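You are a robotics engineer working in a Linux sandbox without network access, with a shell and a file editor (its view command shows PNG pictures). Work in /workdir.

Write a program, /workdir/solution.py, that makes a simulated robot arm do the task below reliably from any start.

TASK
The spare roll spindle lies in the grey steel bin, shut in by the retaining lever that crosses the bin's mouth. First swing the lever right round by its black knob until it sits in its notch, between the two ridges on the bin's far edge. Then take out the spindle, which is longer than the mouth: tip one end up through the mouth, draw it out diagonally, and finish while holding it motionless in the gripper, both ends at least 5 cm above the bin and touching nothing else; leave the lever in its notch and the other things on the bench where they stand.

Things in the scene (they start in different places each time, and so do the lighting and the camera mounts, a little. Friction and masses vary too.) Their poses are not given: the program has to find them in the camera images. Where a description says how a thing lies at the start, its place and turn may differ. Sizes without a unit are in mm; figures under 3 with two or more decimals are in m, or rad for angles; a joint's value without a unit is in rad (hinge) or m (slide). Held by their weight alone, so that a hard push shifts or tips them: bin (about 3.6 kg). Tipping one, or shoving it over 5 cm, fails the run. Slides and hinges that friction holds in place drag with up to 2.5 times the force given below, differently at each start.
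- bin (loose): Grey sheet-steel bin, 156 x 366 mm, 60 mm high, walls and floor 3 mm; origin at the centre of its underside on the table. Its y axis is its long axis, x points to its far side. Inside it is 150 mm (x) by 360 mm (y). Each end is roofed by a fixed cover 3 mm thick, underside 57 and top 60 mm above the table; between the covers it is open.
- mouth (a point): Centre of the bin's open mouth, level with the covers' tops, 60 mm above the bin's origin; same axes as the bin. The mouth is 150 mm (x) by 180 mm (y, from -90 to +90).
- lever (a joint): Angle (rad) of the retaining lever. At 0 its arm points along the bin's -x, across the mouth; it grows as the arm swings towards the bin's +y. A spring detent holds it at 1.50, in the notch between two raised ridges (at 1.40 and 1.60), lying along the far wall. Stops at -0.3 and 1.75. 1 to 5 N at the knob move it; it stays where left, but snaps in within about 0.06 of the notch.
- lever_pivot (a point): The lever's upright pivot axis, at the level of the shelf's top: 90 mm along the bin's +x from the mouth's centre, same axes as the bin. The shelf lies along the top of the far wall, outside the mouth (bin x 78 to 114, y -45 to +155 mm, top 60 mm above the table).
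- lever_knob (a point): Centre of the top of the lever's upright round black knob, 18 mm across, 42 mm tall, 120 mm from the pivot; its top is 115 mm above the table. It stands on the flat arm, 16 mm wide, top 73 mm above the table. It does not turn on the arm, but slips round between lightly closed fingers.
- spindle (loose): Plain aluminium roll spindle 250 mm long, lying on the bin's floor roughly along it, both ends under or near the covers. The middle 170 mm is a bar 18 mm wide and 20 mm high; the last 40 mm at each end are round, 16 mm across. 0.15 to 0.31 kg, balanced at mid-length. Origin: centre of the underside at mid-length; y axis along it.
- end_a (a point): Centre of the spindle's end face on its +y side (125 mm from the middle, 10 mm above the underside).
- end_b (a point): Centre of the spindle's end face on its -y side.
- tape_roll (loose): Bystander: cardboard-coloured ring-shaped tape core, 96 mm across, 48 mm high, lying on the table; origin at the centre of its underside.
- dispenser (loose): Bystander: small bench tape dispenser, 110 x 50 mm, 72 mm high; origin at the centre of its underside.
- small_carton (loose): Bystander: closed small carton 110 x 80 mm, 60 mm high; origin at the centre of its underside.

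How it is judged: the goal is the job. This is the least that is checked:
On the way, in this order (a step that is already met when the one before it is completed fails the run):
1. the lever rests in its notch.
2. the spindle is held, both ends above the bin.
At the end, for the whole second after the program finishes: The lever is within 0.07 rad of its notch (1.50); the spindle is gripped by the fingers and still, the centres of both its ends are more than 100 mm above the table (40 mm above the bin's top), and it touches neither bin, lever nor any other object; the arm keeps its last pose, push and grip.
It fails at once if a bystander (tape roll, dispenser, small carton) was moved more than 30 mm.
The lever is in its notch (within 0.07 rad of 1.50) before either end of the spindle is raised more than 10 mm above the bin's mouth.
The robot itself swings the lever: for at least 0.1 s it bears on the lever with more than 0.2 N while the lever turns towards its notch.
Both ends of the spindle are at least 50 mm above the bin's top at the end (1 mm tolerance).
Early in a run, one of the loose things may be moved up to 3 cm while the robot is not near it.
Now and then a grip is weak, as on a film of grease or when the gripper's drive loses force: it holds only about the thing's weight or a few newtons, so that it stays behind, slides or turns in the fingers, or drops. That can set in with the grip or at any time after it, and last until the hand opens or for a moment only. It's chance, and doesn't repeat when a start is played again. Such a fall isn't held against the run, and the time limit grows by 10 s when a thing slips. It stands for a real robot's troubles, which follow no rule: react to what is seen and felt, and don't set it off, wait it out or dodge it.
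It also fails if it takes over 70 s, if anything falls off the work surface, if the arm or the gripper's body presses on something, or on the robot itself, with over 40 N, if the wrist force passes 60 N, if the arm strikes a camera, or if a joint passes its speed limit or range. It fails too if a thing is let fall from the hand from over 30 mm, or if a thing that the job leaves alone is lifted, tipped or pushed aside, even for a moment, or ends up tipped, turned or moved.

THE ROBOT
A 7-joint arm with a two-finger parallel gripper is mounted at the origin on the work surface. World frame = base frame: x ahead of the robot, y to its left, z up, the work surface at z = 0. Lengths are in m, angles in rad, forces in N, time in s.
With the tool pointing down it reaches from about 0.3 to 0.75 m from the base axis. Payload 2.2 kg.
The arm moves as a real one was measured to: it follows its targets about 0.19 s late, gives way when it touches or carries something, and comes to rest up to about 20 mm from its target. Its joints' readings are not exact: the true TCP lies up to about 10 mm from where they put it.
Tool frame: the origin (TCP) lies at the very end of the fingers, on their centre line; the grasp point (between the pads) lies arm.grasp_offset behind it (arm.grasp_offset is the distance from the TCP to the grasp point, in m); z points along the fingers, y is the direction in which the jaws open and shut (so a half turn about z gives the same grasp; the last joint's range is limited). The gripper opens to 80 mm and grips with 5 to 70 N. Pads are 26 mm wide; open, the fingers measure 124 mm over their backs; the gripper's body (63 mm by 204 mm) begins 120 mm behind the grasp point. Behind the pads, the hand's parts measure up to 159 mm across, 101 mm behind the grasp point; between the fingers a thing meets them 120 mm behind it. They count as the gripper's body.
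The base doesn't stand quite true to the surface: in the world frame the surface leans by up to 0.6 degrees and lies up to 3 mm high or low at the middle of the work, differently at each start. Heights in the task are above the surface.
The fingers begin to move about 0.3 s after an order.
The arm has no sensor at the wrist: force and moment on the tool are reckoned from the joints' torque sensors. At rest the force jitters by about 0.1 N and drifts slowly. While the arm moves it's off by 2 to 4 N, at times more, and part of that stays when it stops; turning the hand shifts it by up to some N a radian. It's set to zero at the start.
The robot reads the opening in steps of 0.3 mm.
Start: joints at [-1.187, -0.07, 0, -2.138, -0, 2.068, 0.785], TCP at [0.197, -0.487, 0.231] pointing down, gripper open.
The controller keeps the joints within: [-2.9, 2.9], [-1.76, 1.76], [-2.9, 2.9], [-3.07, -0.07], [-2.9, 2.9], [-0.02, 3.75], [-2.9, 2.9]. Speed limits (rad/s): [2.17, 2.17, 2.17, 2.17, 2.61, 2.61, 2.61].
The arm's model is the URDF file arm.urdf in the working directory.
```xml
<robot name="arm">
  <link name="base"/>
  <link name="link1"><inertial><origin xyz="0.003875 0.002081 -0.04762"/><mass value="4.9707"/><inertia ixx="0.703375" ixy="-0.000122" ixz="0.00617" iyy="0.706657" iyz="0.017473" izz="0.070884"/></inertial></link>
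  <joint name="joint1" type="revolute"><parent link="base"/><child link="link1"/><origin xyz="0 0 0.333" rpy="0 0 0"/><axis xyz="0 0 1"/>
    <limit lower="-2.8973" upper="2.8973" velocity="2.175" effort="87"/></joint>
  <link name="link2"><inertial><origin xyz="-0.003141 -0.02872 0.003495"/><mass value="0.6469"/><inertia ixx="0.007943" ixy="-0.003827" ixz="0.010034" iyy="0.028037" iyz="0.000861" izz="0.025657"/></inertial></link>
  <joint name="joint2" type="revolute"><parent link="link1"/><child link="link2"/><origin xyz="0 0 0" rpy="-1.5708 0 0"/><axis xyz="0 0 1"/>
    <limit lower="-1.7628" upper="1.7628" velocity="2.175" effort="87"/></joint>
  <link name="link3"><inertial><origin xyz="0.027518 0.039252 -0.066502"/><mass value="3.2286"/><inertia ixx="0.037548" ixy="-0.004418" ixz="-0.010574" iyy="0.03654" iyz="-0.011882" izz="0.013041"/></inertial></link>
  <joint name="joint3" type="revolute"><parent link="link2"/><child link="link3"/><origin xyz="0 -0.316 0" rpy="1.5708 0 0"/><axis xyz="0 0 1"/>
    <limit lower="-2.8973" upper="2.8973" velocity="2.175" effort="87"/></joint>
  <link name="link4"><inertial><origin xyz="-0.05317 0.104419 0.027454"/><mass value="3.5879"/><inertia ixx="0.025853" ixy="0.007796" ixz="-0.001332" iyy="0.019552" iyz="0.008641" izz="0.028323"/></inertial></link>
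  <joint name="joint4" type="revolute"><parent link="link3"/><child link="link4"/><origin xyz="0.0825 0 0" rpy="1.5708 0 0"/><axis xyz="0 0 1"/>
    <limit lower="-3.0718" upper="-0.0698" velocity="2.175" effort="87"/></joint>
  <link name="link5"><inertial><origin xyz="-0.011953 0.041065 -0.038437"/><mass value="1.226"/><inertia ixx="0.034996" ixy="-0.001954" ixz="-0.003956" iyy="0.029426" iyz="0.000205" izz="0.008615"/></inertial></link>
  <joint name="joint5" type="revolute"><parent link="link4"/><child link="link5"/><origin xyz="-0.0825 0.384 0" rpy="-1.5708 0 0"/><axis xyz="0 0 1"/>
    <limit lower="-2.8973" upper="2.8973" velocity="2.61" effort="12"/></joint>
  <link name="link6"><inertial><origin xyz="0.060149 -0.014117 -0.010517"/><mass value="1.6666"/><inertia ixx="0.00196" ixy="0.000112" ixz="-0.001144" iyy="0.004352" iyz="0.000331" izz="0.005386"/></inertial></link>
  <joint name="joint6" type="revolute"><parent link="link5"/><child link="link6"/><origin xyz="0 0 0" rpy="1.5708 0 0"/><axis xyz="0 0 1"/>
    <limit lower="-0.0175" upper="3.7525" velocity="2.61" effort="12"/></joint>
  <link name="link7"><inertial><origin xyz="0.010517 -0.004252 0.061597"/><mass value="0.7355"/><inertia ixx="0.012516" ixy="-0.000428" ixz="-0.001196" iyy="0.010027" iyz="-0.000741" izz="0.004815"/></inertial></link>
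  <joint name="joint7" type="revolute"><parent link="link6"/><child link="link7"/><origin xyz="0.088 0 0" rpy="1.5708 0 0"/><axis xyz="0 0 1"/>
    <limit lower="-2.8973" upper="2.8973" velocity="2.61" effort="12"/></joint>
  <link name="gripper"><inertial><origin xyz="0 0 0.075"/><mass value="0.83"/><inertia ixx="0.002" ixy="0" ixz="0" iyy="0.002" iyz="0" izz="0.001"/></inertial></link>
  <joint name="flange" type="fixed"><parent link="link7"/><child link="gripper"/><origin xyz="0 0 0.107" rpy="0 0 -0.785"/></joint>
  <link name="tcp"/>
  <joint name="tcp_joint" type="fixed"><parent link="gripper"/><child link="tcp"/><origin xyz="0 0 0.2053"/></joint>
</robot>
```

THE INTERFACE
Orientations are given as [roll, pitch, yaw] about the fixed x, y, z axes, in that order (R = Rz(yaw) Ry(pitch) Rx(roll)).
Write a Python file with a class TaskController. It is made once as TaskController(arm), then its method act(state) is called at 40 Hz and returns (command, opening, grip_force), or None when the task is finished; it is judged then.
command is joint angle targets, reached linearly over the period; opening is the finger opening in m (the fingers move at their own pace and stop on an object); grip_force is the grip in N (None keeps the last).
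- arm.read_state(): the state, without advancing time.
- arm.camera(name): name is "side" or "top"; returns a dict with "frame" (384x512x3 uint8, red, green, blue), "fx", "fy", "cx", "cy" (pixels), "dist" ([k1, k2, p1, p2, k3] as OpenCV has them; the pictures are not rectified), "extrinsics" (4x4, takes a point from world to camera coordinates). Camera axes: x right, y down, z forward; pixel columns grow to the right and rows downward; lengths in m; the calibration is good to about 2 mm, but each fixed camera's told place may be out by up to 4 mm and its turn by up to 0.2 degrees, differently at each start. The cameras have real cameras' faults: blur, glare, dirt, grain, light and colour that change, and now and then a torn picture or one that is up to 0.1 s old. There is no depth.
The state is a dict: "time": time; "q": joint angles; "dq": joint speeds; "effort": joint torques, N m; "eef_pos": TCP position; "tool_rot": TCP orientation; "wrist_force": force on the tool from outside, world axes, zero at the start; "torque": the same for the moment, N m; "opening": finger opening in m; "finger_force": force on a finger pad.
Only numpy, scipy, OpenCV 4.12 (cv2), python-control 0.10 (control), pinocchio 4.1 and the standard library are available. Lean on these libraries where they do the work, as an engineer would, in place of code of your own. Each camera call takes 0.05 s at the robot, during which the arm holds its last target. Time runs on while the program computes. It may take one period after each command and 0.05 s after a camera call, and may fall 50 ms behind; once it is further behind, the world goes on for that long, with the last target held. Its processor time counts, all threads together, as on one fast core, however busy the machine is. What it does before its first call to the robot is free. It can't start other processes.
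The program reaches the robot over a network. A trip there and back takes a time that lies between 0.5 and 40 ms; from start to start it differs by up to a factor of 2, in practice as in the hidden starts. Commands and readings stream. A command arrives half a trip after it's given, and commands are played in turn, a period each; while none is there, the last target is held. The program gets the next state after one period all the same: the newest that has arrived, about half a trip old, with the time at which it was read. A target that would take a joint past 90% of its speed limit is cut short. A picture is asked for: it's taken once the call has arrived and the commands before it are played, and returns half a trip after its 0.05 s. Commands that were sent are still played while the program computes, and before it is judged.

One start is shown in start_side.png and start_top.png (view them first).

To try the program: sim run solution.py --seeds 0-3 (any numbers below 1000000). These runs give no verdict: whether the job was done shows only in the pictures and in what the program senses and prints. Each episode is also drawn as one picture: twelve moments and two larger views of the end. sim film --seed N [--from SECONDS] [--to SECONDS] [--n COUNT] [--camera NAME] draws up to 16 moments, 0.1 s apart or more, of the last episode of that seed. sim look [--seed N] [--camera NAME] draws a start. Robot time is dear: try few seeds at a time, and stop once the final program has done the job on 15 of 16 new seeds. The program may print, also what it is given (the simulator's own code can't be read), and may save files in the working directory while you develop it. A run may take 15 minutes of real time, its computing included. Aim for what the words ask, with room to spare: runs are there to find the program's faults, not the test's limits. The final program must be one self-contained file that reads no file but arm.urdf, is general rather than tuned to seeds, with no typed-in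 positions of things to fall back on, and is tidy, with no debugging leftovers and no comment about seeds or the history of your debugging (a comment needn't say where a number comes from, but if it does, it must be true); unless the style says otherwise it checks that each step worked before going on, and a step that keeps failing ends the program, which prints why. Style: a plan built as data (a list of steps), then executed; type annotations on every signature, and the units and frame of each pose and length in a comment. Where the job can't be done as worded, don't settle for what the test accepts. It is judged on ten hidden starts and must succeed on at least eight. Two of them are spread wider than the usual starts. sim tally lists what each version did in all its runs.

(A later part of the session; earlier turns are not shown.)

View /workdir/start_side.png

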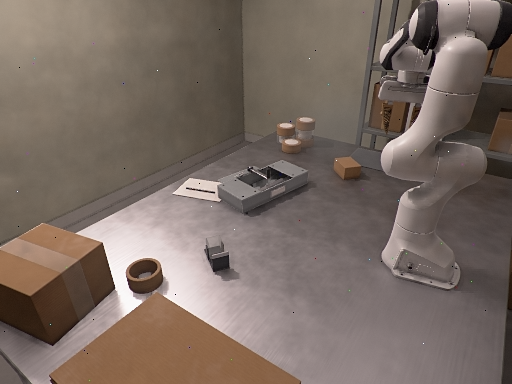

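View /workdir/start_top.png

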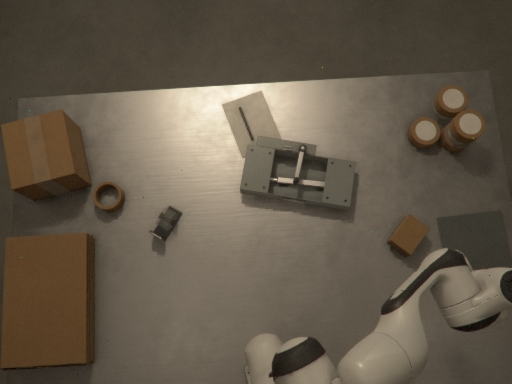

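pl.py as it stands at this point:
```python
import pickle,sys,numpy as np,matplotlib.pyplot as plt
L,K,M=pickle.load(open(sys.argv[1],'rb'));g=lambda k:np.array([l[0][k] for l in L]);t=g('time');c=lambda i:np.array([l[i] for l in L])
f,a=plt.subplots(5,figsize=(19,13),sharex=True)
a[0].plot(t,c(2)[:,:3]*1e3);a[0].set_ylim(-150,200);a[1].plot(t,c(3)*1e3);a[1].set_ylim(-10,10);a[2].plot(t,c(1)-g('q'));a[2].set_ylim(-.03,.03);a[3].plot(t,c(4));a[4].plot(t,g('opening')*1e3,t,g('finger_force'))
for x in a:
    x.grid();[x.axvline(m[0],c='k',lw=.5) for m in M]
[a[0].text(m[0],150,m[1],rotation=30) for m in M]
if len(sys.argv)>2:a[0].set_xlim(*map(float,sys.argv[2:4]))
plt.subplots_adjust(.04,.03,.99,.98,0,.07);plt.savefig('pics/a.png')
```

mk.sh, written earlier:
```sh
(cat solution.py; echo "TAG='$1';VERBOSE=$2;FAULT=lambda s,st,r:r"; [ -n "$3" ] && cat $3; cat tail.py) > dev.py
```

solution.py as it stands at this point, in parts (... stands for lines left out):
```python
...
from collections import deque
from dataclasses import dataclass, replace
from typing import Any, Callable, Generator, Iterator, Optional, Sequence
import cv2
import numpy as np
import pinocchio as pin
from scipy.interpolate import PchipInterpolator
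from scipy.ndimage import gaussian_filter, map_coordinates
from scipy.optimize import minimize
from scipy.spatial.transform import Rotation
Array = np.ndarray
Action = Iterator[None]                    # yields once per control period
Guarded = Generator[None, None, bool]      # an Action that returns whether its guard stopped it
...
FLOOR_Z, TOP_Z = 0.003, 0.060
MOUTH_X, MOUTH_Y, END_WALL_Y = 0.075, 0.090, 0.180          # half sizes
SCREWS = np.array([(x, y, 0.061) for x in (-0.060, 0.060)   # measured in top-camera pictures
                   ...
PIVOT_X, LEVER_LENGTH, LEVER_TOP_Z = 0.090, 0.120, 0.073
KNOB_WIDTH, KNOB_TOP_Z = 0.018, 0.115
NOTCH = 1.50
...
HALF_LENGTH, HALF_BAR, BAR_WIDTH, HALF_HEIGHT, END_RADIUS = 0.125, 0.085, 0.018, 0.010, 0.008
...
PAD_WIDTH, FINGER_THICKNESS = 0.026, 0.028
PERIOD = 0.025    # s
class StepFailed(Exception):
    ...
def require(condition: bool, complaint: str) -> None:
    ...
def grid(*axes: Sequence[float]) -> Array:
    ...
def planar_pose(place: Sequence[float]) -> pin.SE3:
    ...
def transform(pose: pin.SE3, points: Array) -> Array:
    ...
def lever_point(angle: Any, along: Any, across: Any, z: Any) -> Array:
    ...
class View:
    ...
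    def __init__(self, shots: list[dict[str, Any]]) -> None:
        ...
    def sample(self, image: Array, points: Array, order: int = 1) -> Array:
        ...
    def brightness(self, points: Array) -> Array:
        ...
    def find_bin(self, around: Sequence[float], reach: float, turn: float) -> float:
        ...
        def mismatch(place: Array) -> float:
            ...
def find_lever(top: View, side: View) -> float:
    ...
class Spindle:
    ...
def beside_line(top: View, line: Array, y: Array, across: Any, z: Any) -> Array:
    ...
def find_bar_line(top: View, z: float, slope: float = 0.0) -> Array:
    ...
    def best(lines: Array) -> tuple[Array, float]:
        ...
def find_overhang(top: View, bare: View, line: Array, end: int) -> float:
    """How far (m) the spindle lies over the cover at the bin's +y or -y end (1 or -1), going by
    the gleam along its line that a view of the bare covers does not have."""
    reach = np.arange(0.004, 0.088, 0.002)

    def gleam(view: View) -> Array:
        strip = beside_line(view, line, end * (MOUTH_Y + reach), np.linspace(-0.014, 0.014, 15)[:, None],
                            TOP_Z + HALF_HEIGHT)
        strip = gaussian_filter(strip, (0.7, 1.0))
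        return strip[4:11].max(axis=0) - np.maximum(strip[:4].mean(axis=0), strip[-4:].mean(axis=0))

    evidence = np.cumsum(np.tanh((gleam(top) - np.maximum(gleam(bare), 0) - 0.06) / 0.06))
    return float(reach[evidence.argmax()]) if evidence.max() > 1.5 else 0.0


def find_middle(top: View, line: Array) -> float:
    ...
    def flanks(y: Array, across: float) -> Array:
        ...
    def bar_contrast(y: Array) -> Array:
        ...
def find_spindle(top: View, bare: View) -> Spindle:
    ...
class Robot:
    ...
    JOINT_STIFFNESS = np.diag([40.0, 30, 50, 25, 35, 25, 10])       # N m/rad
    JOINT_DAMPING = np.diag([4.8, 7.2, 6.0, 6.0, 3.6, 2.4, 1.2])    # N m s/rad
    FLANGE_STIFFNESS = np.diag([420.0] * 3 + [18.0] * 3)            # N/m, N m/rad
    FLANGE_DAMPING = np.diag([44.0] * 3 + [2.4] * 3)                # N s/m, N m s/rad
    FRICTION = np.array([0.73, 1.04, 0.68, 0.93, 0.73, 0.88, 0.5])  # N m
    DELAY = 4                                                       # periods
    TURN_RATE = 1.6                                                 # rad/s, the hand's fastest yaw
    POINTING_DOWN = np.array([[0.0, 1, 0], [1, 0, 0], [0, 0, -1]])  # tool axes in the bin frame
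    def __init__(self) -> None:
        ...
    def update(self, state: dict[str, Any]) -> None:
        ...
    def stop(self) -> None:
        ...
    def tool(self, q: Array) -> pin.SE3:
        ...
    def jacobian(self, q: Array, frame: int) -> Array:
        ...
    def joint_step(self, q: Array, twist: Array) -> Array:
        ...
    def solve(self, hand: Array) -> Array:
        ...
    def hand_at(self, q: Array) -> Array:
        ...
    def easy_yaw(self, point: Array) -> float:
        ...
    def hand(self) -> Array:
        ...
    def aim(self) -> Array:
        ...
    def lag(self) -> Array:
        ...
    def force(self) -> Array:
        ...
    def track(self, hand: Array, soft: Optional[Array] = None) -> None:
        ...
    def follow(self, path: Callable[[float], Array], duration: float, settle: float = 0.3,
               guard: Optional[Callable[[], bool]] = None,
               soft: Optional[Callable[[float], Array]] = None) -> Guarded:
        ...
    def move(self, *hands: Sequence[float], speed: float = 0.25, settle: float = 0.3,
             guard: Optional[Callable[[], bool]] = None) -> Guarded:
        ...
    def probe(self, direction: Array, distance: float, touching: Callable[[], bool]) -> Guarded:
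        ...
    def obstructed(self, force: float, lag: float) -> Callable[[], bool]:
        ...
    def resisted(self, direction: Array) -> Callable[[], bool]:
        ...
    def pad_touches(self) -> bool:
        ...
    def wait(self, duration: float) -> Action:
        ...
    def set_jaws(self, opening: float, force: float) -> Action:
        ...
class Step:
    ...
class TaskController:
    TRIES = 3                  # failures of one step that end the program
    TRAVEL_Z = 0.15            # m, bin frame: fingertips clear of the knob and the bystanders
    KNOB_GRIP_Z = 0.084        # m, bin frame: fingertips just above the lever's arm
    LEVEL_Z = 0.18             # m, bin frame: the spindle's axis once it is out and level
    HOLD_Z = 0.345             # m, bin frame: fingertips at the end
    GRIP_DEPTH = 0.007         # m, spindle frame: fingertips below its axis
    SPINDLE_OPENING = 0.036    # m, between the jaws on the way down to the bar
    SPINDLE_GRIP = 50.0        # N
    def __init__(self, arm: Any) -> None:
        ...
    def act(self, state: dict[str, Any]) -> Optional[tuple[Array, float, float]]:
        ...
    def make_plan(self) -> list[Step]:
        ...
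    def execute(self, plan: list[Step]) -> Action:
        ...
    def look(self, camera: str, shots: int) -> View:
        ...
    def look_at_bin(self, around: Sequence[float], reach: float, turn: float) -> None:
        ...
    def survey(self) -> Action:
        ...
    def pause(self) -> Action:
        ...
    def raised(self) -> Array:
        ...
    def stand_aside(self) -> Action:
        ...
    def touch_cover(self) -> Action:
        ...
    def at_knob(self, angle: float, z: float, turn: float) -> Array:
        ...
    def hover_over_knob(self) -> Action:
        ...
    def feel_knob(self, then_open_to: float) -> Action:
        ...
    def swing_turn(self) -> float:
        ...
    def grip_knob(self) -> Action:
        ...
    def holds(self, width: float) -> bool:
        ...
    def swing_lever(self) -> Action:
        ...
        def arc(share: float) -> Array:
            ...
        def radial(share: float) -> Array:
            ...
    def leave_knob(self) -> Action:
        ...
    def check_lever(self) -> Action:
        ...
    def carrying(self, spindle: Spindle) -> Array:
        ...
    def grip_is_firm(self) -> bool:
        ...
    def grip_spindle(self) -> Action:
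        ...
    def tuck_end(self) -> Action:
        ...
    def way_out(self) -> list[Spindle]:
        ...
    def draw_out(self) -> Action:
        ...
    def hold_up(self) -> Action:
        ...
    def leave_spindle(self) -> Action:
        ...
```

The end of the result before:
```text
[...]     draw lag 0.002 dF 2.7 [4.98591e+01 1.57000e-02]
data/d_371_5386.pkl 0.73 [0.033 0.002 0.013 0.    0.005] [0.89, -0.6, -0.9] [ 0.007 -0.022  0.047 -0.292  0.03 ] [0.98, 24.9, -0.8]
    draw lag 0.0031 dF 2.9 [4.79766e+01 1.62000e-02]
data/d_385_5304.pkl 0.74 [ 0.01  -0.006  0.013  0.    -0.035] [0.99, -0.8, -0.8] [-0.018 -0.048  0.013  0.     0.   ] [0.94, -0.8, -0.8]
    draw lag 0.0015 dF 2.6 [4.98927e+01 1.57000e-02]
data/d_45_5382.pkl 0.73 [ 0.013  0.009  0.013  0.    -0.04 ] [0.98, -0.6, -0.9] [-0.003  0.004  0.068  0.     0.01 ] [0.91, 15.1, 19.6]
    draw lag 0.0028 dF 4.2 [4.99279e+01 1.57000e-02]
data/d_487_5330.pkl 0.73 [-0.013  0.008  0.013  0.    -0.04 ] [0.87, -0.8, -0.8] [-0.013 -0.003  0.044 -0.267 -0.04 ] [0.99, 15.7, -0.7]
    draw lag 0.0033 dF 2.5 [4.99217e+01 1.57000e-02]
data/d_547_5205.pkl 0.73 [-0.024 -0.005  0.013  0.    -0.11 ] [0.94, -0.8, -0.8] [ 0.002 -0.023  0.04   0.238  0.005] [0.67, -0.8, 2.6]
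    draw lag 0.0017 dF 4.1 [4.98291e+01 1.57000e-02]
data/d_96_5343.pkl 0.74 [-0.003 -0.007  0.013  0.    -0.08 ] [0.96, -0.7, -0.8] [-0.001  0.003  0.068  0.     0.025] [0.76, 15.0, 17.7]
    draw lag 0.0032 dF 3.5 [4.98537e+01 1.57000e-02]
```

```bash
cd /workdir; sed -i 's/evidence.max() > 1.5/evidence.max() > 1.0/' solution.py; cat > t3.py <<'E'
import pickle,glob,sys
from solution import *
for f in sorted(glob.glob(sys.argv[1])):
    L,K,M=pickle.load(open(f,'rb'));T,S,H=[View(k['shots']) for k in K[:3]]
    if K[2]['cam']!='side':continue
    t=T.find_bin((.5,0,0),.3,1.2);a=S.find_bin(T.bin_place,.025,.02);b=H.find_bin(S.bin_place,.045,.2);print(f,np.round([t,a,b],2),((S.bin_place-T.bin_place)*1e3).round(1),((H.bin_place-S.bin_place)*1e3).round(1))
E
bash mk.sh e 0; sim run dev.py --seeds 10-21 | grep -v -e drawn -e printed; python t3.py 'data/[ade]_*'
```

```text
seed 10: ran (37.23 s, 0.1 s of it while the program computed)
  peaks (forces smoothed over 0.04 s; joint_speed as a share of its limit): {'wrist_N': 9.05, 'joint_speed': 0.61}
    Done: the lever is in its notch and the spindle is held above the bin.
    log 72_5130 lever 1.485 gp [ 0.   0.5 -6.5] sp [ 0.    -0.046  0.021  0.     0.   ] bin [ 0.51 -0.04 -0.32]
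seed 11: ran (58.93 s, 0.12 s of it while the program computed)
  peaks (forces smoothed over 0.04 s; joint_speed as a share of its limit): {'wrist_N': 7.28, 'joint_speed': 0.69}
    29.4 s: 'tuck one end' failed: the grip gave way
    38.7 s: 'grip the spindle' failed: the jaws have no firm hold of the bar
    Done: the lever is in its notch and the spindle is held above the bin.
    log 88_5279 lever 1.47 gp [ 0.   2.8 -6.8] sp [0.    0.046 0.021 0.    0.   ] bin [ 0.57  0.04 -0.35]
seed 12: ran (37.18 s, 0.05 s of it while the program computed)
  peaks (forces smoothed over 0.04 s; joint_speed as a share of its limit): {'wrist_N': 7.72, 'joint_speed': 0.64}
    Done: the lever is in its notch and the spindle is held above the bin.
    log 421_5283 lever 1.485 gp [ 0.  -1.6 -6.5] sp [ 0.    -0.046  0.021  0.     0.   ] bin [ 0.53  0.18 -0.14]
seed 13: ran (38.28 s, 0.06 s of it while the program computed)
  peaks (forces smoothed over 0.04 s; joint_speed as a share of its limit): {'wrist_N': 7.51, 'joint_speed': 0.71}
    Done: the lever is in its notch and the spindle is held above the bin.
    log 262_5267 lever 1.485 gp [ 0.   2.4 -6.4] sp [0.    0.046 0.021 0.    0.   ] bin [ 0.61  0.08 -0.1 ]
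seed 14: ran (49.34 s, 0.12 s of it while the program computed)
  peaks (forces smoothed over 0.04 s; joint_speed as a share of its limit): {'wrist_N': 8.95, 'joint_speed': 0.61}
    29.8 s: 'tuck one end' failed: the grip gave way
    Done: the lever is in its notch and the spindle is held above the bin.
    log 5_5116 lever 1.495 gp [ 0.   0.  -6.5] sp [0.    0.046 0.021 0.    0.   ] bin [0.46 0.06 0.14]
seed 15: ran (36.56 s, 0.05 s of it while the program computed)
  peaks (forces smoothed over 0.04 s; joint_speed as a share of its limit): {'wrist_N': 8.72, 'joint_speed': 0.61}
    Done: the lever is in its notch and the spindle is held above the bin.
    log 189_5162 lever 1.48 gp [ 0.  -1.3 -6.5] sp [ 0.    -0.046  0.021  0.     0.   ] bin [ 0.5   0.09 -0.45]
seed 16: ran (41.56 s, 0.11 s of it while the program computed)
  peaks (forces smoothed over 0.04 s; joint_speed as a share of its limit): {'wrist_N': 7.54, 'joint_speed': 0.61}
    Done: the lever is in its notch and the spindle is held above the bin.
    log 89_5419 lever 1.485 gp [ 0.  -1.7 -6.7] sp [ 0.    -0.046  0.021  0.     0.   ] bin [ 0.58 -0.05  0.01]
seed 17: ran (37.15 s)
  peaks (forces smoothed over 0.04 s; joint_speed as a share of its limit): {'wrist_N': 7.75, 'joint_speed': 0.61}
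    Done: the lever is in its notch and the spindle is held above the bin.
    log 297_5212 lever 1.485 gp [ 0.  -3.8 -6.5] sp [ 0.    -0.046  0.021  0.     0.   ] bin [ 0.52 -0.14 -0.33]
seed 18: ran (37.5 s)
  peaks (forces smoothed over 0.04 s; joint_speed as a share of its limit): {'wrist_N': 8.11, 'joint_speed': 0.61}
    Done: the lever is in its notch and the spindle is held above the bin.
    log 208_5097 lever 1.505 gp [ 0.   3.6 -6.5] sp [0.    0.046 0.021 0.    0.   ] bin [ 0.48  0.05 -0.15]
seed 19: ran (37.52 s, 0.05 s of it while the program computed)
  peaks (forces smoothed over 0.04 s; joint_speed as a share of its limit): {'wrist_N': 7.38, 'joint_speed': 0.72}
    Done: the lever is in its notch and the spindle is held above the bin.
    log 201_5398 lever 1.485 gp [ 0.   1.5 -6.7] sp [0.    0.046 0.021 0.    0.   ] bin [ 0.62  0.06 -0.24]
seed 20: ran (41.35 s, 0.05 s of it while the program computed)
  peaks (forces smoothed over 0.04 s; joint_speed as a share of its limit): {'wrist_N': 8.22, 'joint_speed': 0.61}
    Done: the lever is in its notch and the spindle is held above the bin.
    log 8_5195 lever 1.5 gp [ 0.  -2.2 -6.5] sp [ 0.    -0.046  0.021  0.     0.   ] bin [ 0.49 -0.07  0.26]
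seed 21: ran (36.21 s)
  peaks (forces smoothed over 0.04 s; joint_speed as a share of its limit): {'wrist_N': 6.15, 'joint_speed': 0.69}
    Done: the lever is in its notch and the spindle is held above the bin.
    log 785_5414 lever 1.465 gp [ 0.   0.3 -6.7] sp [0.    0.046 0.021 0.    0.   ] bin [ 0.57  0.01 -0.54]
12 run
data/a_196_5317.pkl [0.68 0.49 0.54] [-8.5  2.2  4.3] [0.1 0.  0.9]
data/a_422_5297.pkl [0.7  0.45 0.43] [-0.4 -4.9  0.8] [ 0.3 -0.   1.9]
data/d_123_5291.pkl [0.73 0.6  0.56] [ 4.8 -0.  -1.2] [-0.3 -0.2 -3.2]
data/d_242_5127.pkl [0.74 0.57 0.55] [-2.2  5.4 -2.3] [-0.2  0.1 -1.4]
data/d_371_5386.pkl [0.73 0.45 0.48] [-11.4  17.5  10.3] [-0.4  0.  -1.9]
data/d_385_5304.pkl [0.76 0.62 0.55] [-2.3 -2.3  2.1] [ 0.2 -0.3 -0.9]
data/d_45_5382.pkl [0.73 0.56 0.55] [ 4.4 -2.8 -9.6] [0.2 0.1 1.7]
data/d_487_5330.pkl [0.73 0.53 0.57] [-1.9  6.5 -5.2] [0.3 0.1 2.7]
data/d_547_5205.pkl [0.73 0.59 0.58] [ 1.1 -0.   4.7] [0.2 0.2 2.2]
data/d_96_5343.pkl [0.74 0.65 0.62] [0.9 6.  4.4] [-0.2  0.3  2.1]
data/e_189_5162.pkl [0.71 0.54 0.53] [-5.8  4.6 -5.7] [-0.   0.  -0.1]
data/e_201_5398.pkl [0.74 0.44 0.43] [ 5.1 -6.9 -8. ] [ 0.1 -0.   0.2]
data/e_208_5097.pkl [0.73 0.56 0.47] [-1.7  3.6 -0.5] [-0.5  0.3 -3.8]
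data/e_262_5267.pkl [0.74 0.6  0.62] [-7.7  2.2 -0.5] [-0.2  0.1 -1.2]
data/e_297_5212.pkl [0.74 0.41 0.47] [  9.3 -10.9  -9.7] [ 0.3 -0.3  2.4]
data/e_421_5283.pkl [0.74 0.58 0.58] [1.  2.1 6.9] [-0.  -0.  -0.3]
data/e_5_5116.pkl [0.74 0.48 0.45] [ 1.7 -0.6 -0.4] [ 0.  -0.2 -0.7]
data/e_72_5130.pkl [0.74 0.52 0.54] [-3.   7.5  4.9] [ 0.6 -0.4  2.7]
data/e_785_5414.pkl [0.74 0.47 0.49] [-11.9  -1.5  12.8] [-0.   0.5 -2.2]
data/e_88_5279.pkl [0.67 0.6  0.6 ] [6.6 3.8 1.2] [ 0.   0.  -0.7]
data/e_89_5419.pkl [0.76 0.4  0.44] [10.2 -3.6  1.9] [ 0.4 -0.4  1.2]
data/e_8_5195.pkl [0.72 0.44 0.41] [ 5.5  0.4 -0.2] [ 0.1 -0.1 -1.9]
```

```bash
cd /workdir; python pl.py data/e_88_5279.pkl; cp pics/a.png pics/c.png; python pl.py data/e_785_5414.pkl 5 22; ls pics
```

View /workdir/pics/c.png

View /workdir/pics/a.png

```text
a.png
all_side.png
all_top.png
b.png
c.png
film_13_0.png
film_15_0.png
film_15_1.png
film_23_2.png
film_23_3.png
film_23_4.png
film_23_5.png
film_23_6.png
film_23_7.png
film_23_8.png
film_23_9.png
film_35_10.png
film_35_11.png
film_35_12.png
film_35_13.png
film_35_14.png
film_35_15.png
film_35_16.png
film_35_17.png
film_35_18.png
film_35_19.png
film_35_20.png
film_35_21.png
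look_1.png
```

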